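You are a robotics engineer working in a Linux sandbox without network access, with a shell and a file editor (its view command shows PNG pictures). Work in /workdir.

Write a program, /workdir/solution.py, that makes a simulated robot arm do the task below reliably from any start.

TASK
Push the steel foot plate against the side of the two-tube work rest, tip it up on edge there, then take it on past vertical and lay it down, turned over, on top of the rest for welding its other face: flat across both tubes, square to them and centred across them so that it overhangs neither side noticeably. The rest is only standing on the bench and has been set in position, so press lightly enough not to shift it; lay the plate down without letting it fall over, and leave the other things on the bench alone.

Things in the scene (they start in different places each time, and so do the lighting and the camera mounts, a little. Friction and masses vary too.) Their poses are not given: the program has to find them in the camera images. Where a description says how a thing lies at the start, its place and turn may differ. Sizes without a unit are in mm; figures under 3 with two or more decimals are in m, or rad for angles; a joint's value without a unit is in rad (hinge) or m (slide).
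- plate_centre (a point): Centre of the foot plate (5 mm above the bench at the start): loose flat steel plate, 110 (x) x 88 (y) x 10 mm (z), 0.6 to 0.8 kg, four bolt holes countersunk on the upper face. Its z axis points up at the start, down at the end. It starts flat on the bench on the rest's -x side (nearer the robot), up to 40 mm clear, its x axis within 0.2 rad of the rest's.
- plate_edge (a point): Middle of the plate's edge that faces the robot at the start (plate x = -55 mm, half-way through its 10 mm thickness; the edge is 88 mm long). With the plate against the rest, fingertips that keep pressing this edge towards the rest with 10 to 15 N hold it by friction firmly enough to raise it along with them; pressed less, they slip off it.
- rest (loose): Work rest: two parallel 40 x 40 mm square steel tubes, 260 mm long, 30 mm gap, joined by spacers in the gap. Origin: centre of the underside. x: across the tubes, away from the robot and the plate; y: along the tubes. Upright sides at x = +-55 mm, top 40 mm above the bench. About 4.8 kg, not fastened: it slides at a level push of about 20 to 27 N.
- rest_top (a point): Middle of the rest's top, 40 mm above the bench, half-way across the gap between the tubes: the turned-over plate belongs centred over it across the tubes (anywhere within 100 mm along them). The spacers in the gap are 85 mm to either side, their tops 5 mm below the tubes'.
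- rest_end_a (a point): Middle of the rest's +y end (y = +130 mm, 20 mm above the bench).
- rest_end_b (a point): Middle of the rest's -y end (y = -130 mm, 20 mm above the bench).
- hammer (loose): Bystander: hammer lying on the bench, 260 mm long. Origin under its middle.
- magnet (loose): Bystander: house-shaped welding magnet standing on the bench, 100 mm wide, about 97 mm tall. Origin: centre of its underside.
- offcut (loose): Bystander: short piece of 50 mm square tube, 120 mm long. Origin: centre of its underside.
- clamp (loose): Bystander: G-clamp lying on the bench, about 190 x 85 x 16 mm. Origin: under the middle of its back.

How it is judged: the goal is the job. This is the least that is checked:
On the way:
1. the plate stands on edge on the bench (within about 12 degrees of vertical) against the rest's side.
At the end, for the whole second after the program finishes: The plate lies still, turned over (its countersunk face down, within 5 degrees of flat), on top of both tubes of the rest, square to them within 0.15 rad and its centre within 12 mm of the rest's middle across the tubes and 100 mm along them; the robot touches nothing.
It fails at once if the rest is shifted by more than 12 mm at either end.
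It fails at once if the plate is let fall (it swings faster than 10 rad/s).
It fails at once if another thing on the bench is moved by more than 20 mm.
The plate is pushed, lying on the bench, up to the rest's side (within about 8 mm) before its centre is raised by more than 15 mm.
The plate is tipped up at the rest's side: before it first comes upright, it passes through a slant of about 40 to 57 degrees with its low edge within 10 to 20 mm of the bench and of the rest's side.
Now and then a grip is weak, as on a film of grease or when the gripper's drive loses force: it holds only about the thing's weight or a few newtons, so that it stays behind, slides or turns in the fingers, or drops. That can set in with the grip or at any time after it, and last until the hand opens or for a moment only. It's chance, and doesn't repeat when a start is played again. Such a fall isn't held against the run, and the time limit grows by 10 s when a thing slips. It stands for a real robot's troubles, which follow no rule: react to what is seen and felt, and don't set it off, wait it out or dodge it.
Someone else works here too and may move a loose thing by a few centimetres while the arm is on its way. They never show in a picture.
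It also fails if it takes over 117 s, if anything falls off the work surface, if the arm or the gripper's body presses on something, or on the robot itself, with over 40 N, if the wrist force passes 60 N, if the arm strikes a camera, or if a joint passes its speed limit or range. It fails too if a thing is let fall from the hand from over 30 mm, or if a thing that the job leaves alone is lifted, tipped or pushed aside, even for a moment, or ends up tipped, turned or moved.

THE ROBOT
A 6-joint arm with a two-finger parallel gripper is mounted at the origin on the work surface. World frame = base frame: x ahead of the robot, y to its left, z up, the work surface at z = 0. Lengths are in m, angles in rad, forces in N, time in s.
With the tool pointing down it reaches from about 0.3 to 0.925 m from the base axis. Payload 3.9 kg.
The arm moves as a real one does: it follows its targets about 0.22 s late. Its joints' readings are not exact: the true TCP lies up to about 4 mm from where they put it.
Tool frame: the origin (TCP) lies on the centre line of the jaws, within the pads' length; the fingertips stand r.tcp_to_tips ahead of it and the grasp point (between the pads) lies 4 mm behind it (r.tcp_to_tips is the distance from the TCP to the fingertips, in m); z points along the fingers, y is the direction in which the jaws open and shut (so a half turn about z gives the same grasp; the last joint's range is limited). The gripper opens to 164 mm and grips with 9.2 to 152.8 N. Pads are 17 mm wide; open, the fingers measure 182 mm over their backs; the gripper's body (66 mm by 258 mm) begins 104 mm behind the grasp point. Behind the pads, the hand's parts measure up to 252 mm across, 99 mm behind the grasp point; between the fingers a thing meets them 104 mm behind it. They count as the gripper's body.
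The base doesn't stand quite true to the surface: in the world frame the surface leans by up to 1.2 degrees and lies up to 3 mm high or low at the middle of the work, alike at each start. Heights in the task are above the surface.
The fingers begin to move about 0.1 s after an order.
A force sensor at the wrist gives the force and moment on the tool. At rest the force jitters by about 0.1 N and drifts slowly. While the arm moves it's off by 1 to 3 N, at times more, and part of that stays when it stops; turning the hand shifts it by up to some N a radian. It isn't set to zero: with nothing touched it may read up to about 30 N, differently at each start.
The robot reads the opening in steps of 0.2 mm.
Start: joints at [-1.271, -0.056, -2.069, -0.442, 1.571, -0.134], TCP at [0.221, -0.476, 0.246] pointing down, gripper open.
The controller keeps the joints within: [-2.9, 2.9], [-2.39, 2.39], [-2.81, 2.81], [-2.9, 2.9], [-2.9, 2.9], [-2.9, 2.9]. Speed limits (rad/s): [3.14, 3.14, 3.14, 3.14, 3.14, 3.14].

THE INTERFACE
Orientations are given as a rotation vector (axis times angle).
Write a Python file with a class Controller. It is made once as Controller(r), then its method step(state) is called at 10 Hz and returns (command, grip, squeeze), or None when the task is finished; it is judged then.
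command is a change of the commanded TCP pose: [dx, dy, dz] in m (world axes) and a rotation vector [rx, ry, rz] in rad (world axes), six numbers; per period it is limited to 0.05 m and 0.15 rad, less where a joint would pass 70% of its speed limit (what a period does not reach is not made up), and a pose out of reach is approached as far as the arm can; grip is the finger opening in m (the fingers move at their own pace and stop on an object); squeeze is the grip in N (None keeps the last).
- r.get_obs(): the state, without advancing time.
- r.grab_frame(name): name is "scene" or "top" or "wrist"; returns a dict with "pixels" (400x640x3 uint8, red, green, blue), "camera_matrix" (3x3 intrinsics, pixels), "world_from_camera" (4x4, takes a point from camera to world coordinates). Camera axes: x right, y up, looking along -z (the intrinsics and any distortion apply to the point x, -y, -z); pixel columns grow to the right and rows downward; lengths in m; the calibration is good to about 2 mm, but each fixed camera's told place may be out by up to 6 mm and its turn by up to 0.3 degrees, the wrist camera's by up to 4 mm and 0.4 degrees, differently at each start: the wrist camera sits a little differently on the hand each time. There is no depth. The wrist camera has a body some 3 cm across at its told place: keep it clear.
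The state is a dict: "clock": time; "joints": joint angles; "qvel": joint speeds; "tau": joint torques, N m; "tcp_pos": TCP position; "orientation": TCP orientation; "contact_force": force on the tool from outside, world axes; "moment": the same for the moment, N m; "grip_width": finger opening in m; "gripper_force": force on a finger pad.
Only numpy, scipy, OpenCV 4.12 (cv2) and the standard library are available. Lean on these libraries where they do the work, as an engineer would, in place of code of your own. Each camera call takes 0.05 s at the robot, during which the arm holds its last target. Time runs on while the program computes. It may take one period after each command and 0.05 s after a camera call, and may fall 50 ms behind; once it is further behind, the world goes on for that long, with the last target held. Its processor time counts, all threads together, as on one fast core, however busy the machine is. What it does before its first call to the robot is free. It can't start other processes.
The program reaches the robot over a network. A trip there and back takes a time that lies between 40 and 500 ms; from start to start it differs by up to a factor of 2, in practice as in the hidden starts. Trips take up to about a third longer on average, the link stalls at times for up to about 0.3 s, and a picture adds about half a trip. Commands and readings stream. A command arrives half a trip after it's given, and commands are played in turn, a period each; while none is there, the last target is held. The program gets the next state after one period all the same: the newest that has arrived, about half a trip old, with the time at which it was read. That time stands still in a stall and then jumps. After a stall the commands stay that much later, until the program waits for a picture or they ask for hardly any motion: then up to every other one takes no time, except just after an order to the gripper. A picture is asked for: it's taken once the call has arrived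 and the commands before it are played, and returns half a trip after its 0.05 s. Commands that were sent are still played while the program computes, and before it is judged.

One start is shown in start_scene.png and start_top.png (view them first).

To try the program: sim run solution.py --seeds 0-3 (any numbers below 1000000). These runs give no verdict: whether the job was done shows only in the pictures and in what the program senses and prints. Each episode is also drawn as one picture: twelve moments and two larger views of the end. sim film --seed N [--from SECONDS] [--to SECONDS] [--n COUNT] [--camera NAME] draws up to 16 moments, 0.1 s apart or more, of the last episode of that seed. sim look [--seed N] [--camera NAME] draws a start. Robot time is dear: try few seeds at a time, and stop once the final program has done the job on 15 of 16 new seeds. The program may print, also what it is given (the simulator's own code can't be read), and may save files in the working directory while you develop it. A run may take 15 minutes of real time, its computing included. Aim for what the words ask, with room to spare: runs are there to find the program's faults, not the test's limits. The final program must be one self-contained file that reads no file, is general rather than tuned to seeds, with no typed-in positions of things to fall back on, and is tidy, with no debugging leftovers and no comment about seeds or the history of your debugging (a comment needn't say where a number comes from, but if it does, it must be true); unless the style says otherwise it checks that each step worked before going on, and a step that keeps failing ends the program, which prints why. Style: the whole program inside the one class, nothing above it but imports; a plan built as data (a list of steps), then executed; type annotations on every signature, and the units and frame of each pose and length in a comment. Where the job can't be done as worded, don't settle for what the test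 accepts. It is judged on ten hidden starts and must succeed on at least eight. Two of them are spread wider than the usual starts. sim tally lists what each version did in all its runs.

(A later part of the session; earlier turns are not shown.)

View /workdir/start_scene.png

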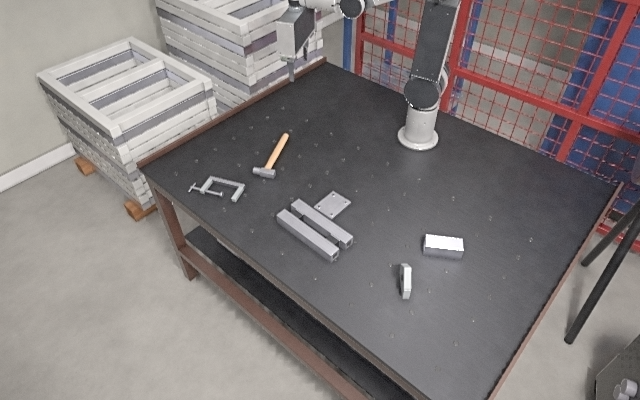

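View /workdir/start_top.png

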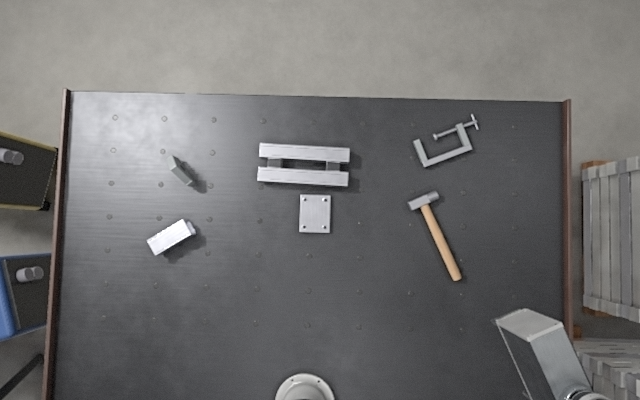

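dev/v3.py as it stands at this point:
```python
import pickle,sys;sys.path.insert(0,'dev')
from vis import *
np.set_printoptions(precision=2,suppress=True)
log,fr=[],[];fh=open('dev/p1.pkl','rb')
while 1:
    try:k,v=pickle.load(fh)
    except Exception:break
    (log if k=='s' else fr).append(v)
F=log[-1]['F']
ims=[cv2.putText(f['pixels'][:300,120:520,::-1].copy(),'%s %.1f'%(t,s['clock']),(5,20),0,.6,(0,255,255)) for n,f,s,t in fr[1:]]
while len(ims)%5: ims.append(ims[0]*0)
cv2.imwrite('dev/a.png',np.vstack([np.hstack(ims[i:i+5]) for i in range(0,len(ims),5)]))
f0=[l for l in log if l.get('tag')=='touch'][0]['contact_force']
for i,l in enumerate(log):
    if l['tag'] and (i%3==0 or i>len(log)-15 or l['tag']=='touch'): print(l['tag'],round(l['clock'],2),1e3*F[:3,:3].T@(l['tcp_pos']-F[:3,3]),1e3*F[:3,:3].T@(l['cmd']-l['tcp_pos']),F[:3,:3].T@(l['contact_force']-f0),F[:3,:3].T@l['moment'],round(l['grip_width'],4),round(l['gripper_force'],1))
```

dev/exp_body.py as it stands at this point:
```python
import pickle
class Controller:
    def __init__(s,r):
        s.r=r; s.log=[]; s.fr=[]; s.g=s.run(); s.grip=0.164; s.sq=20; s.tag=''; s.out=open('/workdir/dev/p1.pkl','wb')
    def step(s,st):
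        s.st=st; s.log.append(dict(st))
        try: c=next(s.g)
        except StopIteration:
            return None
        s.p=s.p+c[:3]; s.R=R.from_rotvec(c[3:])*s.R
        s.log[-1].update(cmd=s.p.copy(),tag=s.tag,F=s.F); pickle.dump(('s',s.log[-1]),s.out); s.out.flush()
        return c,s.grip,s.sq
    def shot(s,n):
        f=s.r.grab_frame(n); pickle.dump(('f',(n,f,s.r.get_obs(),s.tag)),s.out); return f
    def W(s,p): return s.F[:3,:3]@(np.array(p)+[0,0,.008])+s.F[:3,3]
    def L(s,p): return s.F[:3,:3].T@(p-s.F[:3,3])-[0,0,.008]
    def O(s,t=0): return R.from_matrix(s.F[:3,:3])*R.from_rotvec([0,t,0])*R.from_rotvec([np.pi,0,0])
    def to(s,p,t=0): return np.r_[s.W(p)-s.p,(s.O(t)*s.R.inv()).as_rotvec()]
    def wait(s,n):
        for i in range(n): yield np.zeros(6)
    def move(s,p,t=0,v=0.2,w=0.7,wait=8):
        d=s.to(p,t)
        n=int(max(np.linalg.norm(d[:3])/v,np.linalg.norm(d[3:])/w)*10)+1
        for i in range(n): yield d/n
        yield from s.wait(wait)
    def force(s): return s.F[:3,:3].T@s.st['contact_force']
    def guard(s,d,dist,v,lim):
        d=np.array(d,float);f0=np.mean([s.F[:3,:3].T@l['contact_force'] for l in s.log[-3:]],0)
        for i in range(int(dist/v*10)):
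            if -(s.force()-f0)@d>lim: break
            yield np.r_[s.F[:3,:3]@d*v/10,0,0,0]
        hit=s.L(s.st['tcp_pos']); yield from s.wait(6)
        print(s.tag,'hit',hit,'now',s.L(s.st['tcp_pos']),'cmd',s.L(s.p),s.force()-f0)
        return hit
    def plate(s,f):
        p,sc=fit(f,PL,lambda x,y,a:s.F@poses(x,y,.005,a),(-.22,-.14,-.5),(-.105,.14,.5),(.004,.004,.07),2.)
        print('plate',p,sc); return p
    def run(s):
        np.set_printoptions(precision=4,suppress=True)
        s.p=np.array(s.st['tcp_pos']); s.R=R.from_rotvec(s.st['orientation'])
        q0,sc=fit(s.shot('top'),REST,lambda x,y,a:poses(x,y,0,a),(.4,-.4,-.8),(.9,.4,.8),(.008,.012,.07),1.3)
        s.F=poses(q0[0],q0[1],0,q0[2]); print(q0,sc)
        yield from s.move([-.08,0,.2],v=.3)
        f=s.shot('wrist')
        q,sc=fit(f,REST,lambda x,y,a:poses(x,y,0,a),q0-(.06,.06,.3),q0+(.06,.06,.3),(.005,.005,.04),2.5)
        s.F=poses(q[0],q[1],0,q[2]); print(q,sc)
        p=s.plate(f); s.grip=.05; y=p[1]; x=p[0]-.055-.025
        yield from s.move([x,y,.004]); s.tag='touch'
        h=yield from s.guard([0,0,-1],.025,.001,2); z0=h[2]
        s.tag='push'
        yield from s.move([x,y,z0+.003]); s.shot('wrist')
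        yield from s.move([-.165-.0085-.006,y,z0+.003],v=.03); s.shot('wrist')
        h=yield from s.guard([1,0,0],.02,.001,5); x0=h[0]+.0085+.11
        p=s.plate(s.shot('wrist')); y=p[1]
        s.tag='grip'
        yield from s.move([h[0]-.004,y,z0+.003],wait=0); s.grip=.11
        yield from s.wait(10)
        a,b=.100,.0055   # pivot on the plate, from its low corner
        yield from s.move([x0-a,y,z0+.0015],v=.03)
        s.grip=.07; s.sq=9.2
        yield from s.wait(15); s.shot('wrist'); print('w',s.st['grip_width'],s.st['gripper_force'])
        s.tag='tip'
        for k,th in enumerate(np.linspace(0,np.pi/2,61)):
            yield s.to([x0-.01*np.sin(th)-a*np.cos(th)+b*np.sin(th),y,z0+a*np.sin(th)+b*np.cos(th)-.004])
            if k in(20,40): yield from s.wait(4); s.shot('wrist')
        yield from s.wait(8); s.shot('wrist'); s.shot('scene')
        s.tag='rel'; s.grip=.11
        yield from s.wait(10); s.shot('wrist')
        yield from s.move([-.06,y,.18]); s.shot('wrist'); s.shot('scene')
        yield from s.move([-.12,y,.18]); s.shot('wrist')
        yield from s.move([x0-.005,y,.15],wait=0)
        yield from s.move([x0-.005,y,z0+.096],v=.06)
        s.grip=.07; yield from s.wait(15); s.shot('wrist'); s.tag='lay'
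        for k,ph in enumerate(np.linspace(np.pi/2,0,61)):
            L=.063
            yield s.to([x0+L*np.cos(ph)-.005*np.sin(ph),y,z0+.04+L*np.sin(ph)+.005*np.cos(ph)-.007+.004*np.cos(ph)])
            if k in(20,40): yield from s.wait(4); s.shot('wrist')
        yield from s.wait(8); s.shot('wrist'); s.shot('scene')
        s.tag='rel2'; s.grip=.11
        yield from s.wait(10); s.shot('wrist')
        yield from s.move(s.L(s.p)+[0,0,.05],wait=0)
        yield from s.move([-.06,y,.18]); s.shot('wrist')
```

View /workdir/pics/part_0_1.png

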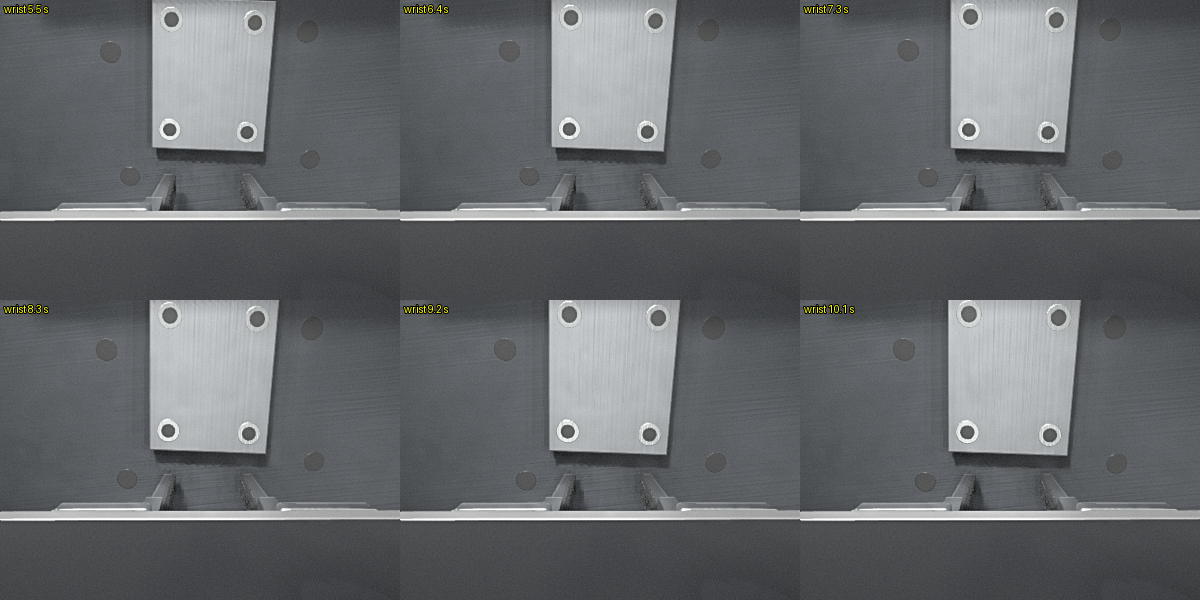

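```bash
cd /workdir && python3 - <<'E'
s=open('dev/exp_body.py').read()
s=s.replace("hit=s.L(s.st['tcp_pos']); yield from s.wait(6)","hit=s.L(s.st['tcp_pos']); yield np.r_[-s.F[:3,:3]@d*.0005,0,0,0]; yield from s.wait(10)")
s=s.replace("[x,y,.004]","[x,y,.003]")
open('dev/exp_body.py','w').write(s)
E
cat dev/vis.py dev/exp_body.py > dev/exp1.py; sim run dev/exp1.py --seeds 1; python3 dev/v3.py
```

View /workdir/dev/a.png

```text
seed 1: ran (64.04 s, 0.33 s of it while the program computed)
  peaks (forces smoothed over 0.04 s; joint_speed as a share of its limit): {'wrist_N': 17.66, 'joint_speed': 0.31}
  printed:
    [ 0.63    0.0785 -0.1   ] 0.74352723
    [ 0.6291  0.0723 -0.095 ] 0.68413264
    plate [-0.1405 -0.0077 -0.0362] 0.67676926
    touch hit [-0.2203 -0.0082 -0.0025] now [-0.2203 -0.0082 -0.0026] cmd [-0.2205 -0.0077 -0.0031] [-2.7305 -0.3096  9.8583]
    push hit [-0.1712 -0.008   0.0004] now [-0.1712 -0.0079  0.0003] cmd [-0.17   -0.0078  0.0005] [-6.7344 -0.8142  6.4355]
    plate [-0.1097 -0.0045  0.0031] 0.6849943
    w 0.08784 9.204062819480896
seed 1 drawn, picture: /workdir/pics/film_3_1.png
1 run
touch 5.85 [-219.93   -8.08   11.94] [-0.57  0.33 -1.04] [0. 0. 0.] [-0.02  0.06 -0.16] 0.05 0.0
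touch 5.97 [-220.12   -8.11   11.79] [-0.38  0.36 -0.99] [-0.38  0.13  0.06] [-0.05  0.05 -0.15] 0.05 0.0
touch 6.07 [-220.22   -8.12   11.72] [-0.28  0.37 -1.02] [-0.09  0.03 -0.01] [-0.04  0.06 -0.15] 0.05 0.0
touch 6.16 [-220.26   -8.12   11.66] [-0.24  0.37 -1.06] [ 0.17 -0.04 -0.03] [-0.04  0.07 -0.13] 0.05 0.0
touch 6.27 [-220.3    -8.13   11.57] [-0.2   0.38 -1.07] [-0.4   0.09  0.01] [-0.03  0.05 -0.14] 0.05 0.0
touch 6.37 [-220.32   -8.13   11.47] [-0.18  0.38 -1.07] [-0.36 -0.2  -0.16] [-0.03  0.06 -0.15] 0.05 0.0
touch 6.47 [-220.34   -8.13   11.36] [-0.16  0.38 -1.06] [-0.25  0.19 -0.08] [-0.03  0.06 -0.15] 0.05 0.0
touch 6.57 [-220.34   -8.14   11.27] [-0.16  0.39 -1.07] [-0.06  0.2  -0.03] [-0.05  0.06 -0.15] 0.05 0.0
touch 6.67 [-220.34   -8.13   11.17] [-0.16  0.38 -1.07] [-0.23 -0.02  0.41] [-0.04  0.06 -0.15] 0.05 0.0
touch 6.77 [-220.34   -8.14   11.07] [-0.16  0.39 -1.07] [-0.06 -0.01  0.22] [-0.05  0.06 -0.15] 0.05 0.0
touch 6.86 [-220.33   -8.13   10.98] [-0.17  0.38 -1.08] [-0.05  0.46  0.05] [-0.04  0.06 -0.14] 0.05 0.0
touch 6.97 [-220.34   -8.14   10.87] [-0.16  0.39 -1.07] [0.11 0.16 0.3 ] [-0.04  0.05 -0.15] 0.05 0.0
touch 7.07 [-220.34   -8.13   10.77] [-0.16  0.38 -1.07] [ 0.14  0.2  -0.05] [-0.05  0.06 -0.14] 0.05 0.0
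touch 7.17 [-220.35   -8.14   10.67] [-0.15  0.39 -1.07] [0.04 0.   0.02] [-0.04  0.05 -0.15] 0.05 0.0
touch 7.27 [-220.34   -8.13   10.57] [-0.16  0.38 -1.07] [ 0.17 -0.    0.08] [-0.05  0.06 -0.15] 0.05 0.0
touch 7.36 [-220.34   -8.14   10.48] [-0.16  0.39 -1.08] [-0.17 -0.13  0.28] [-0.05  0.06 -0.15] 0.05 0.0
touch 7.46 [-220.34   -8.14   10.38] [-0.16  0.39 -1.08] [ 0.07 -0.14  0.37] [-0.04  0.06 -0.17] 0.05 0.0
touch 7.55 [-220.34   -8.14   10.29] [-0.16  0.39 -1.09] [-0.09 -0.02  0.09] [-0.04  0.06 -0.15] 0.05 0.0
touch 7.66 [-220.35   -8.13   10.18] [-0.15  0.38 -1.08] [-0.45 -0.05  0.35] [-0.05  0.07 -0.15] 0.05 0.0
touch 7.75 [-220.34   -8.13   10.09] [-0.16  0.38 -1.09] [ 0.06 -0.27  0.34] [-0.04  0.04 -0.16] 0.05 0.0
touch 7.86 [-220.34   -8.14    9.98] [-0.16  0.39 -1.08] [ 0.22 -0.1   0.12] [-0.04  0.06 -0.15] 0.05 0.0
touch 7.96 [-220.34   -8.14    9.88] [-0.16  0.39 -1.08] [ 0.07 -0.18 -0.06] [-0.04  0.06 -0.14] 0.05 0.0
touch 8.07 [-220.34   -8.14    9.78] [-0.16  0.39 -1.08] [0.13 0.2  0.19] [-0.06  0.04 -0.15] 0.05 0.0
touch 8.17 [-220.34   -8.13    9.67] [-0.16  0.38 -1.07] [0.14 0.07 0.3 ] [-0.04  0.04 -0.15] 0.05 0.0
touch 8.27 [-220.34   -8.14    9.57] [-0.16  0.39 -1.07] [ 0.08 -0.01 -0.04] [-0.06  0.06 -0.14] 0.05 0.0
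touch 8.37 [-220.34   -8.13    9.47] [-0.16  0.38 -1.07] [-0.1  -0.12  0.57] [-0.04  0.06 -0.15] 0.05 0.0
touch 8.47 [-220.34   -8.14    9.37] [-0.16  0.39 -1.07] [ 0.27 -0.11  0.27] [-0.06  0.05 -0.14] 0.05 0.0
touch 8.55 [-220.34   -8.14    9.29] [-0.16  0.39 -1.09] [0.14 0.16 0.52] [-0.05  0.05 -0.15] 0.05 0.0
touch 8.66 [-220.34   -8.14    9.18] [-0.16  0.39 -1.08] [-0.08 -0.08  0.29] [-0.04  0.05 -0.15] 0.05 0.0
touch 8.77 [-220.34   -8.14    9.07] [-0.16  0.39 -1.07] [ 0.25 -0.16  0.47] [-0.04  0.05 -0.16] 0.05 0.0
touch 8.87 [-220.34   -8.15    8.97] [-0.16  0.4  -1.07] [-0.19 -0.01  0.57] [-0.05  0.04 -0.15] 0.05 0.0
touch 8.96 [-220.34   -8.16    8.88] [-0.16  0.41 -1.08] [-0.24  0.11  0.25] [-0.05  0.06 -0.15] 0.05 0.0
touch 9.06 [-220.34   -8.16    8.78] [-0.16  0.41 -1.08] [-0.11 -0.02  0.26] [-0.04  0.05 -0.15] 0.05 0.0
touch 9.16 [-220.33   -8.16    8.68] [-0.17  0.41 -1.08] [ 0.05 -0.07  0.44] [-0.04  0.07 -0.15] 0.05 0.0
touch 9.27 [-220.34   -8.16    8.57] [-0.16  0.41 -1.07] [0.2  0.18 0.35] [-0.04  0.07 -0.15] 0.05 0.0
touch 9.36 [-220.34   -8.16    8.48] [-0.16  0.41 -1.08] [-0.03 -0.07  0.27] [-0.04  0.05 -0.15] 0.05 0.0
touch 9.47 [-220.34   -8.16    8.37] [-0.16  0.41 -1.07] [0.12 0.1  0.34] [-0.03  0.06 -0.15] 0.05 0.0
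touch 9.57 [-220.34   -8.17    8.27] [-0.16  0.42 -1.07] [ 0.12 -0.14  0.44] [-0.04  0.05 -0.15] 0.05 0.0
touch 9.67 [-220.34   -8.17    8.17] [-0.16  0.42 -1.07] [0.07 0.13 0.33] [-0.04  0.06 -0.14] 0.05 0.0
touch 9.75 [-220.34   -8.16    8.09] [-0.16  0.41 -1.09] [0.1  0.05 0.68] [-0.03  0.05 -0.15] 0.05 0.0
touch 9.86 [-220.34   -8.17    7.98] [-0.16  0.42 -1.08] [-0.1   0.14  0.42] [-0.04  0.05 -0.15] 0.05 0.0
touch 9.96 [-220.34   -8.16    7.88] [-0.16  0.41 -1.08] [-0.13 -0.05  0.55] [-0.04  0.07 -0.15] 0.05 0.0
touch 10.05 [-220.34   -8.17    7.79] [-0.16  0.42 -1.09] [-0.08  0.24  0.57] [-0.03  0.06 -0.16] 0.05 0.0
touch 10.16 [-220.34   -8.16    7.68] [-0.16  0.41 -1.08] [ 0.02 -0.24  0.4 ] [-0.05  0.06 -0.16] 0.05 0.0
touch 10.27 [-220.33   -8.16    7.57] [-0.17  0.41 -1.07] [0.2  0.02 0.19] [-0.04  0.05 -0.15] 0.05 0.0
touch 10.37 [-220.34   -8.16    7.48] [-0.16  0.41 -1.08] [-0.04 -0.08  0.21] [-0.05  0.04 -0.15] 0.05 0.0
touch 10.46 [-220.34   -8.16    7.38] [-0.16  0.41 -1.08] [0.01 0.12 0.33] [-0.05  0.05 -0.14] 0.05 0.0
touch 10.57 [-220.34   -8.16    7.27] [-0.16  0.41 -1.07] [0.07 0.06 0.19] [-0.05  0.06 -0.14] 0.05 0.0
touch 10.66 [-220.34   -8.17    7.18] [-0.16  0.42 -1.08] [0.07 0.19 0.54] [-0.04  0.06 -0.15] 0.05 0.0
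touch 10.77 [-220.34   -8.16    7.07] [-0.16  0.41 -1.07] [ 0.34 -0.16  0.19] [-0.04  0.06 -0.15] 0.05 0.0
touch 10.87 [-220.34   -8.16    6.97] [-0.16  0.41 -1.07] [0.05 0.04 0.14] [-0.06  0.05 -0.16] 0.05 0.0
touch 10.94 [-220.33   -8.17    6.9 ] [-0.17  0.42 -1.1 ] [0.25 0.08 0.51] [-0.05  0.06 -0.16] 0.05 0.0
touch 11.07 [-220.34   -8.16    6.77] [-0.16  0.41 -1.07] [0.32 0.08 0.31] [-0.04  0.05 -0.16] 0.05 0.0
touch 11.17 [-220.34   -8.17    6.67] [-0.16  0.42 -1.07] [ 0.62 -0.17  0.29] [-0.04  0.04 -0.13] 0.05 0.0
touch 11.26 [-220.33   -8.17    6.58] [-0.17  0.42 -1.08] [0.47 0.1  0.33] [-0.04  0.04 -0.14] 0.05 0.0
touch 11.37 [-220.33   -8.16    6.48] [-0.17  0.41 -1.08] [0.46 0.02 0.19] [-0.05  0.05 -0.15] 0.05 0.0
touch 11.46 [-220.34   -8.17    6.38] [-0.16  0.42 -1.08] [0.29 0.03 0.31] [-0.03  0.07 -0.16] 0.05 0.0
touch 11.57 [-220.34   -8.16    6.27] [-0.16  0.41 -1.07] [ 0.37 -0.12 -0.17] [-0.04  0.05 -0.15] 0.05 0.0
touch 11.67 [-220.34   -8.16    6.17] [-0.16  0.41 -1.07] [ 0.44 -0.31 -0.09] [-0.04  0.06 -0.15] 0.05 0.0
touch 11.77 [-220.34   -8.17    6.07] [-0.16  0.42 -1.07] [ 0.44 -0.12  0.23] [-0.05  0.06 -0.15] 0.05 0.0
touch 11.87 [-220.34   -8.16    5.97] [-0.16  0.41 -1.07] [ 0.32 -0.13  0.04] [-0.05  0.06 -0.15] 0.05 0.0
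touch 11.96 [-220.34   -8.16    5.88] [-0.16  0.41 -1.08] [ 0.37 -0.22  0.24] [-0.05  0.06 -0.15] 0.05 0.0
touch 12.06 [-220.34   -8.16    5.78] [-0.16  0.41 -1.08] [ 0.36 -0.11  0.3 ] [-0.05  0.06 -0.14] 0.05 0.0
touch 12.17 [-220.34   -8.16    5.67] [-0.16  0.41 -1.07] [ 0.34 -0.33 -0.  ] [-0.04  0.06 -0.16] 0.05 0.0
touch 12.26 [-220.34   -8.17    5.59] [-0.16  0.42 -1.09] [0.38 0.03 0.22] [-0.06  0.05 -0.15] 0.05 0.0
touch 12.37 [-220.33   -8.16    5.48] [-0.17  0.41 -1.08] [-0.61 -0.22  1.85] [-0.11  0.32 -0.19] 0.05 0.9
touch 12.47 [-220.31   -8.17    5.46] [-0.19  0.42 -0.56] [-2.74 -0.34  6.49] [-0.25  0.92 -0.24] 0.05 3.1
touch 12.57 [-220.3    -8.16    5.45] [-0.2   0.41 -0.55] [-4.68 -0.45 10.23] [-0.39  1.46 -0.3 ] 0.05 5.0
touch 12.67 [-220.28   -8.16    5.43] [-0.22  0.41 -0.53] [-6.72 -0.42 13.78] [-0.51  1.97 -0.35] 0.05 6.8
touch 12.76 [-220.29   -8.16    5.43] [-0.21  0.41 -0.53] [-6.76 -0.18 13.94] [-0.52  1.98 -0.35] 0.05 6.8
touch 12.87 [-220.29   -8.16    5.43] [-0.21  0.41 -0.53] [-6.82 -0.46 13.97] [-0.51  1.98 -0.35] 0.05 6.9
touch 12.97 [-220.3    -8.16    5.43] [-0.2   0.41 -0.53] [-6.19 -0.33 13.36] [-0.49  1.83 -0.33] 0.05 6.6
touch 13.07 [-220.3    -8.16    5.44] [-0.2   0.41 -0.54] [-4.15 -0.42 11.3 ] [-0.4   1.3  -0.26] 0.05 5.4
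touch 13.16 [-220.31   -8.17    5.45] [-0.19  0.42 -0.55] [-3.66 -0.39 10.35] [-0.36  1.1  -0.25] 0.05 5.0
touch 13.27 [-220.31   -8.16    5.44] [-0.19  0.41 -0.54] [-3.13 -0.01  9.88] [-0.32  1.01 -0.25] 0.05 4.8
touch 13.36 [-220.31   -8.17    5.45] [-0.19  0.42 -0.55] [-2.99 -0.29  9.94] [-0.33  0.96 -0.25] 0.05 4.8
touch 13.47 [-220.31   -8.17    5.45] [-0.19  0.42 -0.55] [-2.77 -0.22  9.94] [-0.32  0.94 -0.23] 0.05 4.7
push 13.66 [-220.31   -8.17    5.45] [-0.19  0.42  3.02] [-3.03 -0.15  9.82] [-0.33  0.95 -0.25] 0.05 4.7
push 13.97 [-221.4    -8.3     6.77] [0.9  0.55 1.7 ] [-0.41  0.13 -0.33] [-0.03  0.1  -0.15] 0.05 0.0
push 14.27 [-220.6    -8.2     8.82] [ 0.1   0.45 -0.35] [ 0.3   0.1  -0.08] [-0.04  0.04 -0.15] 0.05 0.0
push 14.84 [-220.35   -8.17    9.07] [ 5.71  0.42 -0.6 ] [0.15 0.15 0.02] [-0.04  0.06 -0.15] 0.05 0.0
push 15.14 [-218.4    -7.87    9.28] [12.54  0.12 -0.82] [-0.08 -0.39  0.1 ] [-0.05  0.07 -0.15] 0.05 0.0
push 15.45 [-210.26   -7.9     9.32] [13.19  0.15 -0.86] [ 0.14 -0.31 -0.05] [-0.03  0.07 -0.14] 0.05 0.0
push 15.74 [-202.29   -8.16    8.89] [14.    0.41 -0.42] [-6.1  -0.44  3.01] [-0.39  1.6  -0.33] 0.05 2.8
push 16.05 [-193.78   -8.15    8.63] [14.28  0.4  -0.16] [-6.64 -0.38  3.78] [-0.15  1.74 -0.17] 0.05 3.1
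push 16.35 [-185.01   -8.01    8.64] [ 5.51  0.26 -0.17] [-6.61 -0.29  4.08] [-0.08  1.79 -0.14] 0.05 3.2
push 16.65 [-180.59   -8.01    8.65] [ 1.09  0.26 -0.19] [-6.23  0.18  4.09] [-0.07  1.74 -0.15] 0.05 3.2
push 16.93 [-180.23   -8.      8.65] [ 0.83  0.25 -0.19] [-6.47  0.05  4.16] [-0.07  1.77 -0.13] 0.05 3.2
push 17.52 [-180.2    -8.01    8.65] [ 1.1   0.26 -0.19] [-6.55 -0.08  4.33] [-0.09  1.78 -0.12] 0.05 3.2
push 17.82 [-179.97   -7.99    8.65] [ 1.17  0.24 -0.18] [-6.62  0.11  4.14] [-0.06  1.78 -0.15] 0.05 3.2
push 18.12 [-179.66   -8.      8.65] [ 1.16  0.25 -0.19] [-6.53  0.12  4.27] [-0.06  1.77 -0.13] 0.05 3.2
push 18.43 [-179.36   -7.99    8.65] [ 1.16  0.24 -0.18] [-6.78  0.07  4.48] [-0.04  1.77 -0.14] 0.05 3.2
push 18.73 [-179.05   -7.99    8.65] [ 1.15  0.24 -0.19] [-6.4  -0.3   4.25] [-0.04  1.78 -0.14] 0.05 3.2
push 19.03 [-178.75   -7.99    8.65] [ 1.15  0.24 -0.19] [-6.65 -0.46  4.48] [-0.04  1.78 -0.15] 0.05 3.2
push 19.32 [-178.46   -7.99    8.65] [ 1.16  0.24 -0.19] [-6.52 -0.33  4.24] [-0.06  1.78 -0.14] 0.05 3.2
push 19.63 [-178.15   -8.      8.65] [ 1.15  0.25 -0.19] [-6.5  -0.37  4.1 ] [-0.04  1.78 -0.14] 0.05 3.2
push 19.93 [-177.85   -7.99    8.66] [ 1.15  0.24 -0.19] [-6.53 -0.43  4.38] [-0.03  1.78 -0.14] 0.05 3.2
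push 20.23 [-177.56   -7.99    8.65] [ 1.16  0.24 -0.19] [-6.48 -0.12  4.06] [-0.04  1.79 -0.14] 0.05 3.2
push 20.52 [-177.27   -7.99    8.65] [ 1.17  0.24 -0.19] [-6.35 -0.27  4.16] [-0.04  1.8  -0.14] 0.05 3.3
push 20.81 [-176.98   -7.99    8.65] [ 1.18  0.24 -0.19] [-6.53 -0.73  4.5 ] [-0.05  1.81 -0.17] 0.05 3.3
push 21.13 [-176.66   -7.99    8.65] [ 1.16  0.24 -0.19] [-6.5  -0.46  4.4 ] [-0.04  1.79 -0.15] 0.05 3.3
push 21.43 [-176.36   -7.99    8.65] [ 1.16  0.24 -0.19] [-6.33 -0.49  4.45] [-0.03  1.8  -0.14] 0.05 3.3
push 21.73 [-176.04   -7.99    8.66] [ 1.14  0.24 -0.2 ] [-6.36 -0.63  4.61] [-0.05  1.81 -0.15] 0.05 3.3
push 22.03 [-175.76   -7.99    8.66] [ 1.16  0.24 -0.19] [-6.56 -0.21  4.24] [-0.05  1.82 -0.16] 0.05 3.3
push 22.32 [-175.47   -7.99    8.66] [ 1.17  0.24 -0.19] [-6.57 -0.14  4.11] [-0.04  1.81 -0.15] 0.05 3.3
push 22.63 [-175.16   -7.99    8.66] [ 1.16  0.24 -0.2 ] [-6.6  -0.42  4.62] [-0.03  1.84 -0.15] 0.05 3.3
push 22.93 [-174.87   -7.98    8.66] [ 1.17  0.23 -0.2 ] [-6.23 -0.28  4.68] [-0.04  1.81 -0.15] 0.05 3.3
push 23.23 [-174.57   -7.98    8.66] [ 1.17  0.23 -0.19] [-6.33 -0.05  4.71] [-0.06  1.82 -0.14] 0.05 3.3
push 23.53 [-174.26   -7.98    8.66] [ 1.16  0.23 -0.19] [-6.54 -0.05  4.7 ] [-0.05  1.81 -0.14] 0.05 3.3
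push 23.83 [-173.96   -7.99    8.66] [ 1.16  0.24 -0.2 ] [-6.33 -0.28  4.87] [-0.04  1.84 -0.15] 0.05 3.3
push 24.11 [-173.68   -7.99    8.66] [ 1.18  0.24 -0.2 ] [-6.52  0.09  4.57] [-0.03  1.84 -0.14] 0.05 3.3
push 24.43 [-173.35   -7.98    8.66] [ 1.15  0.23 -0.2 ] [-6.66  0.09  4.63] [-0.04  1.84 -0.14] 0.05 3.3
push 24.73 [-173.06   -7.98    8.67] [ 1.16  0.23 -0.2 ] [-6.46  0.26  4.89] [-0.04  1.83 -0.12] 0.05 3.3
push 25.03 [-172.76   -7.99    8.66] [ 1.16  0.24 -0.2 ] [-6.37  0.12  4.66] [-0.05  1.85 -0.14] 0.05 3.3
push 25.33 [-172.45   -7.98    8.67] [ 1.15  0.23 -0.2 ] [-6.31  0.18  4.88] [-0.05  1.84 -0.13] 0.05 3.4
push 25.62 [-172.16   -7.98    8.67] [ 1.16  0.23 -0.2 ] [-6.38  0.1   4.69] [-0.03  1.85 -0.12] 0.05 3.4
push 25.93 [-171.86   -7.98    8.66] [ 1.16  0.23 -0.2 ] [-6.54  0.48  5.08] [-0.04  1.84 -0.12] 0.05 3.4
push 26.23 [-171.56   -7.98    8.67] [ 1.16  0.23 -0.2 ] [-6.47  0.22  4.74] [-0.04  1.85 -0.14] 0.05 3.4
push 26.53 [-171.26   -7.98    8.67] [ 1.16  0.23 -0.2 ] [-7.25 -0.15  5.03] [-0.03  2.01 -0.14] 0.05 3.6
push 26.8 [-171.24   -7.97    8.57] [ 1.44  0.22 -0.1 ] [-9.16 -0.41  7.28] [-0.1   2.53 -0.14] 0.05 4.6
push 27.13 [-171.2    -7.96    8.44] [1.7  0.21 0.02] [-11.16  -0.56   9.13] [-0.19  3.16 -0.14] 0.05 5.8
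push 27.43 [-171.17   -7.94    8.34] [1.17 0.19 0.13] [-12.87  -0.52  10.04] [-0.22  3.57 -0.17] 0.05 6.6
push 27.73 [-171.17   -7.94    8.31] [1.17 0.19 0.15] [-13.55  -0.5   10.55] [-0.23  3.72 -0.18] 0.05 6.9
push 28.02 [-171.17   -7.94    8.31] [1.17 0.19 0.15] [-13.47  -0.58  10.56] [-0.23  3.73 -0.18] 0.05 6.9
grip 28.32 [-171.16   -7.95    8.31] [-4.03  3.45  0.15] [-13.39  -0.74  10.76] [-0.22  3.72 -0.16] 0.05 6.9
grip 28.99 [-171.29   -7.78    8.42] [-3.9   3.28  0.04] [-0.36 -1.19 -0.91] [-0.26  0.26 -0.18] 0.05 0.4
grip 29.28 [-174.34   -5.36    8.86] [-0.85  0.86 -0.39] [ 0.34  0.36 -0.3 ] [-0.04  0.07 -0.15] 0.0796 0.0
grip 29.59 [-174.95   -4.86    9.05] [-0.24  0.36 -0.59] [ 0.53 -0.    0.01] [-0.04  0.06 -0.14] 0.1096 0.0
grip 29.88 [-175.03   -4.81    9.07] [ 5.46  0.31 -0.98] [ 0.23  0.36 -0.11] [-0.03  0.07 -0.15] 0.11 0.0
grip 30.19 [-173.31   -4.59    9.3 ] [12.18  0.09 -1.78] [-0.26  0.21 -0.25] [-0.04  0.09 -0.13] 0.11 0.0
grip 30.48 [-165.83   -4.55    8.6 ] [13.14  0.05 -1.63] [0.73 0.64 0.1 ] [-0.03  0.07 -0.14] 0.11 0.0
grip 30.79 [-156.86   -4.85    7.87] [ 4.17  0.35 -0.91] [ 0.03 -0.26  0.46] [-0.04  0.05 -0.14] 0.11 0.0
grip 31.09 [-152.9    -4.9     7.59] [ 0.21  0.4  -0.62] [ 0.43  0.04 -0.06] [-0.04  0.05 -0.16] 0.11 0.0
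grip 31.39 [-152.57   -4.89    7.57] [-0.12  0.39 -0.61] [ 0.04 -0.01 -0.13] [-0.05  0.06 -0.16] 0.11 0.0
grip 31.68 [-152.54   -4.89    7.58] [-0.15  0.39 -0.61] [ 0.14 -0.08 -0.07] [-0.04  0.07 -0.16] 0.1076 0.0
grip 31.99 [-152.7    -6.52    7.29] [ 0.01  2.02 -0.32] [-5.59 -4.57  5.13] [-1.36  1.57 -0.23] 0.0878 9.2
grip 32.29 [-152.69   -6.52    7.29] [-0.    2.02 -0.33] [-5.43 -4.6   5.34] [-1.38  1.58 -0.22] 0.0878 9.2
grip 32.59 [-152.69   -6.52    7.29] [ 0.    2.02 -0.33] [-5.72 -4.57  4.87] [-1.36  1.58 -0.23] 0.0878 9.2
tip 32.88 [-152.7    -6.53    7.29] [ 0.01  2.03 -0.33] [-5.74 -4.47  5.37] [-1.37  1.59 -0.22] 0.0878 9.2
tip 33.45 [-152.7    -6.52    7.29] [-0.04  2.02  7.5 ] [-5.23 -4.53  5.17] [-1.39  1.58 -0.23] 0.0878 9.2
tip 33.75 [-153.15   -5.51   10.7 ] [ 0.98  1.01 11.84] [ 0.69 -1.35 -5.23] [-0.49 -0.05 -0.27] 0.0878 9.2
tip 34.06 [-152.57   -5.07   18.77] [ 1.59  0.57 11.38] [-0.04 -1.2  -4.84] [-0.27  0.25 -0.22] 0.0878 9.2
tip 34.36 [-151.54   -4.93   26.61] [ 2.35  0.43 10.99] [-0.53 -1.65 -4.55] [-0.26  0.28 -0.23] 0.0878 9.2
tip 34.65 [-150.02   -4.76   34.02] [ 3.22  0.26 10.79] [ 0.17 -1.04 -4.31] [-0.21  0.14 -0.23] 0.0878 9.2
tip 34.96 [-147.94   -4.5    41.59] [ 4.11  0.   10.18] [ 0.81 -0.88 -4.88] [-0.12 -0.02 -0.22] 0.0878 9.2
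tip 35.26 [-145.3    -4.67   48.64] [3.76 0.17 7.59] [ 0.81  0.05 -5.33] [ 0.09 -0.07 -0.16] 0.0878 9.2
tip 35.55 [-142.32   -4.82   54.98] [0.77 0.32 1.24] [ 0.29 -0.23 -4.82] [-0.    0.05 -0.16] 0.0878 9.2
tip 36.14 [-141.41   -4.84   56.81] [3.75 0.34 5.83] [ 0.52  0.05 -5.16] [ 0.01 -0.1  -0.17] 0.0878 9.2
tip 36.43 [-139.54   -4.85   60.04] [6.3  0.35 8.63] [ 0.14 -0.77 -5.02] [-0.06  0.12 -0.19] 0.0878 9.2
tip 36.75 [-135.32   -4.84   66.33] [6.99 0.34 7.96] [-1.24 -0.56 -3.63] [-0.09  0.5  -0.17] 0.0878 9.2
tip 37.03 [-130.9    -4.84   71.84] [7.95 0.34 7.62] [-2.24 -0.86 -2.78] [-0.09  0.76 -0.17] 0.0878 9.2
tip 37.34 [-125.71   -4.85   77.3 ] [8.58 0.35 6.85] [-2.93  0.11 -2.18] [-0.11  0.97 -0.16] 0.0878 9.2
tip 37.64 [-120.14   -4.88   82.24] [9.21 0.38 6.08] [-3.16 -0.33 -1.01] [-0.11  1.12 -0.17] 0.0878 9.2
tip 37.95 [-114.04   -4.89   86.78] [7.45 0.39 4.04] [-4.7  -0.11  0.86] [-0.14  1.3  -0.16] 0.0878 9.2
tip 38.25 [-107.85   -4.9    90.79] [1.27 0.4  0.03] [-0.65 -0.32 -2.17] [-0.08  0.56 -0.15] 0.0878 9.2
tip 38.83 [-106.31   -4.9    91.65] [6.51 0.4  2.44] [-2.53 -0.73  0.28] [-0.16  0.97 -0.14] 0.0878 9.2
tip 39.12 [-103.     -4.89   93.27] [10.28  0.39  3.53] [-4.98 -0.68  4.18] [-0.26  1.56 -0.16] 0.0878 9.2
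tip 39.42 [-96.28  -4.89  96.22] [10.87  0.39  2.69] [-5.31 -0.83  4.86] [-0.25  1.51 -0.18] 0.0878 9.2
tip 39.73 [-88.72  -4.88  98.88] [10.84  0.38  1.54] [-4.13 -0.1   5.01] [-0.25  1.22 -0.15] 0.0878 9.2
tip 40.02 [-81.32  -4.89 100.84] [11.11  0.39  0.48] [-3.05 -1.22  5.03] [-0.27  1.   -0.15] 0.0878 9.2
tip 40.33 [-74.44  -4.89 102.15] [12.02  0.39 -0.54] [-2.59 -0.43  4.98] [-0.25  0.79 -0.16] 0.0878 9.2
tip 40.63 [-66.46  -4.9  103.05] [ 9.27  0.4  -1.59] [-1.4  -0.89  5.78] [-0.25  0.57 -0.16] 0.0878 9.2
tip 40.93 [-58.55  -4.91 103.34] [ 1.36  0.41 -1.88] [-0.46 -0.82  5.75] [-0.19  0.33 -0.14] 0.0878 9.2
tip 41.23 [-55.87  -4.91 103.31] [-1.32  0.41 -1.85] [-0.22 -0.59  5.82] [-0.17  0.27 -0.15] 0.0878 9.2
rel 42.12 [-55.66  -4.92 103.3 ] [-1.53  0.42 -1.84] [-0.3  -0.73  5.94] [-0.2   0.27 -0.15] 0.0878 9.2
rel 42.4 [-56.15  -4.96 102.69] [-1.04  0.46 -1.23] [0.12 0.07 0.32] [-0.03  0.06 -0.15] 0.1027 0.0
rel 42.72 [-56.55  -4.99 102.34] [-0.64  0.49 -0.88] [0.32 0.28 0.38] [-0.03  0.07 -0.15] 0.11 0.0
rel 43.02 [-56.95  -5.03 102.03] [-0.8   0.53 16.74] [-0.08  0.02  0.16] [-0.04  0.06 -0.15] 0.11 0.0
rel 43.58 [-58.44  -5.19 102.45] [-0.99  0.69 68.25] [-0.49  0.   -2.65] [-0.03  0.11 -0.14] 0.11 0.0
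rel 43.88 [-58.86  -5.23 140.94] [-1.14  0.73 47.06] [ 0.25 -0.49  0.05] [-0.03  0.05 -0.15] 0.11 0.0
rel 44.18 [-59.7   -5.29 181.61] [-0.3   0.79  6.39] [0.16 0.04 1.18] [-0.04  0.05 -0.14] 0.11 0.0
rel 44.48 [-60.09  -5.11 187.64] [0.09 0.61 0.36] [ 0.14 -0.17 -0.18] [-0.04  0.06 -0.15] 0.11 0.0
rel 45.36 [-59.86  -4.88 188.62] [-45.14   0.38  -0.62] [ 0.51 -0.03 -1.05] [-0.05  0.05 -0.15] 0.11 0.0
rel 45.65 [-82.54  -4.82 189.12] [-37.46   0.32  -1.12] [ 0.79 -0.23 -0.29] [-0.04  0.03 -0.16] 0.11 0.0
rel 45.94 [-114.59   -4.74  189.09] [-5.41  0.24 -1.09] [-0.45  0.14  0.54] [-0.04  0.16 -0.14] 0.11 0.0
rel 46.26 [-119.48   -4.88  188.63] [-0.52  0.38 -0.63] [-0.19 -0.12 -0.19] [-0.04  0.06 -0.15] 0.11 0.0
rel 46.83 [-119.83   -4.88  188.61] [ 46.56   0.38 -23.11] [-0.09  0.03  0.14] [-0.04  0.07 -0.15] 0.11 0.0
rel 47.13 [-95.82  -4.16 177.06] [ 38.13  -0.34 -30.37] [-0.38  0.31 -0.05] [-0.05  0.11 -0.15] 0.11 0.0
rel 47.43 [-62.81  -4.32 156.61] [  5.12  -0.18 -26.88] [ 1.15 -0.62  0.78] [-0.04 -0.05 -0.15] 0.11 0.0
rel 47.73 [-57.3   -4.65 140.6 ] [ -0.39   0.15 -27.82] [0.27 0.37 0.5 ] [-0.05  0.04 -0.15] 0.11 0.0
rel 48.03 [-57.37  -4.84 122.62] [ -0.32   0.34 -21.16] [ 0.42 -0.17  1.  ] [-0.05  0.04 -0.15] 0.11 0.0
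rel 48.33 [-57.59  -4.9  106.59] [-0.1   0.4  -5.13] [ 0.42 -0.15 -0.27] [-0.04  0.05 -0.15] 0.11 0.0
rel 48.62 [-57.47  -4.89 102.5 ] [-0.22  0.39 -1.04] [ 0.16 -0.14 -0.11] [-0.05  0.04 -0.15] 0.11 0.0
rel 48.92 [-57.5   -4.89 102.15] [-0.19  0.39 -0.69] [0.19 0.18 0.12] [-0.05  0.07 -0.15] 0.11 0.0
rel 49.23 [-57.52  -4.89 102.09] [-0.17  0.39 -0.63] [0.2  0.08 0.34] [-0.04  0.05 -0.15] 0.095 0.0
rel 49.53 [-57.52  -4.92 102.09] [-0.17  0.42 -0.62] [ 0.7  -0.52  0.39] [-0.28  0.06 -0.15] 0.0878 9.2
rel 49.83 [-57.52  -4.92 102.09] [-0.17  0.42 -0.62] [ 0.2  -0.78  0.11] [-0.26  0.07 -0.14] 0.0878 9.2
rel 50.12 [-57.51  -4.92 102.09] [-0.18  0.42 -0.63] [ 0.37 -0.74  0.36] [-0.28  0.06 -0.14] 0.0878 9.2
lay 50.72 [-57.52  -4.92 102.09] [ 1.48  0.42 -0.41] [ 0.23 -0.67  0.38] [-0.28  0.05 -0.13] 0.0878 9.2
lay 51.01 [-57.46  -4.91 102.03] [6.38 0.41 0.03] [-0.12 -1.1   5.85] [-0.35  0.16 -0.16] 0.0878 9.2
lay 51.32 [-53.84  -4.91 102.02] [7.71 0.41 0.03] [-0.14 -0.35 -0.05] [-0.16  0.23 -0.16] 0.0878 9.2
lay 51.61 [-49.34  -4.92 102.03] [ 8.13  0.42 -0.38] [-1.77 -0.09 -3.61] [-0.1   0.61 -0.14] 0.0878 9.2
lay 51.91 [-44.32  -4.92 101.97] [ 7.95  0.42 -1.12] [-1.5   0.13 -6.87] [-0.01  0.46 -0.15] 0.0878 9.2
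lay 52.22 [-39.    -4.93 101.72] [ 7.36  0.43 -2.04] [-1.91 -0.03 -7.27] [-0.03  0.59 -0.14] 0.0878 9.2
lay 52.51 [-34.1   -4.91 101.03] [ 7.08  0.41 -2.91] [-2.51 -0.06 -5.73] [-0.07  0.64 -0.14] 0.0878 9.2
lay 52.82 [-29.26  -4.9   99.69] [ 3.74  0.4  -2.16] [-2.08 -0.08 -5.18] [-0.06  0.68 -0.13] 0.0878 9.2
lay 53.12 [-25.8   -4.9   98.37] [ 1.77  0.4  -1.49] [-2.39  0.12 -4.75] [-0.04  0.7  -0.14] 0.0878 9.2
lay 53.69 [-25.1   -4.87  98.03] [ 5.4   0.37 -3.31] [-2.6   0.18 -4.29] [-0.12  0.74 -0.14] 0.0878 9.2
lay 54.0 [-21.85  -4.89  96.21] [ 6.28  0.39 -4.  ] [-2.14  0.05 -4.  ] [-0.02  0.72 -0.16] 0.0878 9.2
lay 54.3 [-17.5   -4.89  94.15] [ 5.82  0.39 -4.77] [-2.33 -0.2  -3.11] [-0.09  0.7  -0.14] 0.0878 9.2
lay 54.6 [-13.43  -4.87  91.53] [ 5.4   0.37 -5.31] [-2.54 -0.38 -3.11] [-0.06  0.71 -0.14] 0.0878 9.2
lay 54.89 [-9.73 -4.86 88.65] [ 5.07  0.36 -5.88] [-1.84 -0.07 -2.62] [-0.03  0.66 -0.14] 0.0878 9.2
lay 55.18 [-6.28 -4.86 85.47] [ 4.7   0.36 -6.42] [-2.09  0.42 -2.05] [-0.01  0.61 -0.14] 0.0878 9.2
lay 55.5 [-2.85 -4.86 81.71] [ 2.22  0.36 -3.95] [-1.53  0.37 -1.43] [-0.01  0.5  -0.14] 0.0878 9.2
lay 55.78 [-0.73 -4.87 78.89] [ 1.02  0.37 -2.46] [-0.86  0.24 -0.81] [ 0.02  0.42 -0.14] 0.0878 9.2
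lay 56.37 [-0.35 -4.86 78.18] [ 3.18  0.36 -5.87] [-1.23  0.38 -0.42] [-0.03  0.42 -0.14] 0.0878 9.2
lay 56.67 [ 1.76 -4.87 75.15] [ 3.27  0.37 -7.17] [-0.31  0.15 -1.15] [-0.01  0.31 -0.14] 0.0878 9.2
lay 56.97 [ 4.14 -4.87 71.03] [ 2.73  0.37 -7.57] [-0.13  0.15  0.12] [ 0.    0.15 -0.16] 0.0878 9.2
lay 57.25 [ 6.09 -4.88 66.89] [ 2.25  0.38 -8.1 ] [ 0.24  0.46 -0.21] [ 0.01  0.01 -0.15] 0.0878 9.2
lay 57.58 [ 7.92 -4.87 61.93] [ 1.52  0.37 -7.93] [1.11 0.63 0.4 ] [-0.   -0.17 -0.14] 0.0878 9.2
lay 57.87 [ 9.16 -4.87 57.43] [ 1.    0.37 -8.32] [2.11 0.33 0.74] [ 0.01 -0.36 -0.16] 0.0878 9.2
lay 58.17 [10.18 -4.87 52.53] [ 0.13  0.37 -5.07] [ 2.47 -0.    0.9 ] [-0.02 -0.56 -0.16] 0.0878 9.2
lay 58.47 [10.98 -4.86 49.06] [-0.68  0.36 -1.59] [ 2.79 -0.18  0.52] [-0.06 -0.67 -0.15] 0.0878 9.2
lay 58.77 [10.96 -4.86 48.5 ] [-0.65  0.36 -1.03] [3.5  0.4  0.33] [ 0.02 -0.71 -0.16] 0.0878 9.2
rel2 59.62 [10.43 -4.91 48.05] [-0.12  0.41 -0.59] [3.34 0.43 0.45] [ 0.08 -0.74 -0.19] 0.0878 9.2
rel2 59.92 [ 9.92 -4.95 47.56] [ 0.39  0.45 -0.1 ] [ 0.27 -0.01 -0.2 ] [-0.04  0.08 -0.15] 0.1093 0.0
rel2 60.21 [ 9.92 -4.96 47.57] [ 0.39  0.46 -0.1 ] [ 0.08 -0.   -0.46] [-0.05  0.06 -0.15] 0.11 0.0
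rel2 60.77 [ 9.92 -4.95 47.56] [ 0.39  0.45 33.23] [ 0.2  -0.09 -0.04] [-0.03  0.06 -0.15] 0.11 0.0
rel2 60.98 [ 8.59 -5.06 48.9 ] [-10.     0.56  63.65] [-0.5   0.43 -2.52] [-0.05  0.11 -0.14] 0.11 0.0
rel2 61.08 [ 8.74 -5.06 58.56] [-21.87   0.56  69.08] [-0.58  0.31 -0.5 ] [-0.03  0.05 -0.15] 0.11 0.0
rel2 61.19 [ 9.6  -4.98 74.09] [-34.45   0.48  68.64] [-0.92  0.92 -0.53] [-0.04  0.06 -0.15] 0.11 0.0
rel2 61.29 [ 8.21 -5.11 88.66] [-44.77   0.61  69.16] [ 1.1  -0.48  0.17] [-0.04 -0.06 -0.16] 0.11 0.0
rel2 61.39 [  3.01  -5.49 104.15] [-51.29   0.99  68.76] [ 0.01 -0.38  0.15] [-0.06 -0.04 -0.15] 0.11 0.0
rel2 61.49 [ -6.18  -5.62 119.23] [-53.82   1.12  68.77] [ 0.41 -0.35 -0.53] [-0.05  0.02 -0.14] 0.11 0.0
rel2 61.59 [-16.91  -5.62 134.31] [-43.09   1.12  53.69] [ 0.78 -0.44 -0.34] [-0.05  0.04 -0.16] 0.11 0.0
rel2 61.68 [-27.25  -5.61 148.18] [-32.75   1.11  39.82] [ 0.58 -0.84 -0.72] [-0.05  0.06 -0.14] 0.11 0.0
rel2 61.78 [-38.8   -5.58 163.29] [-21.2    1.08  24.71] [ 1.51 -0.34  0.69] [-0.04  0.04 -0.15] 0.11 0.0
rel2 61.88 [-48.15  -5.5  175.96] [-11.85   1.    12.04] [-1.07  0.54  2.09] [-0.04  0.17 -0.15] 0.11 0.0
rel2 61.99 [-54.98  -5.41 184.31] [-5.02  0.91  3.69] [-0.42 -0.31  1.19] [-0.04  0.14 -0.14] 0.11 0.0
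rel2 62.09 [-57.83  -5.3  186.68] [-2.17  0.8   1.32] [-0.18 -0.67  0.55] [-0.03  0.1  -0.16] 0.11 0.0
rel2 62.18 [-58.98  -5.19 187.56] [-1.02  0.69  0.44] [ 0.4   0.14 -0.14] [-0.05  0.08 -0.15] 0.11 0.0
rel2 62.28 [-59.52  -5.08 188.  ] [-0.48  0.58  0.  ] [ 0.43  0.36 -0.03] [-0.04  0.07 -0.15] 0.11 0.0
```

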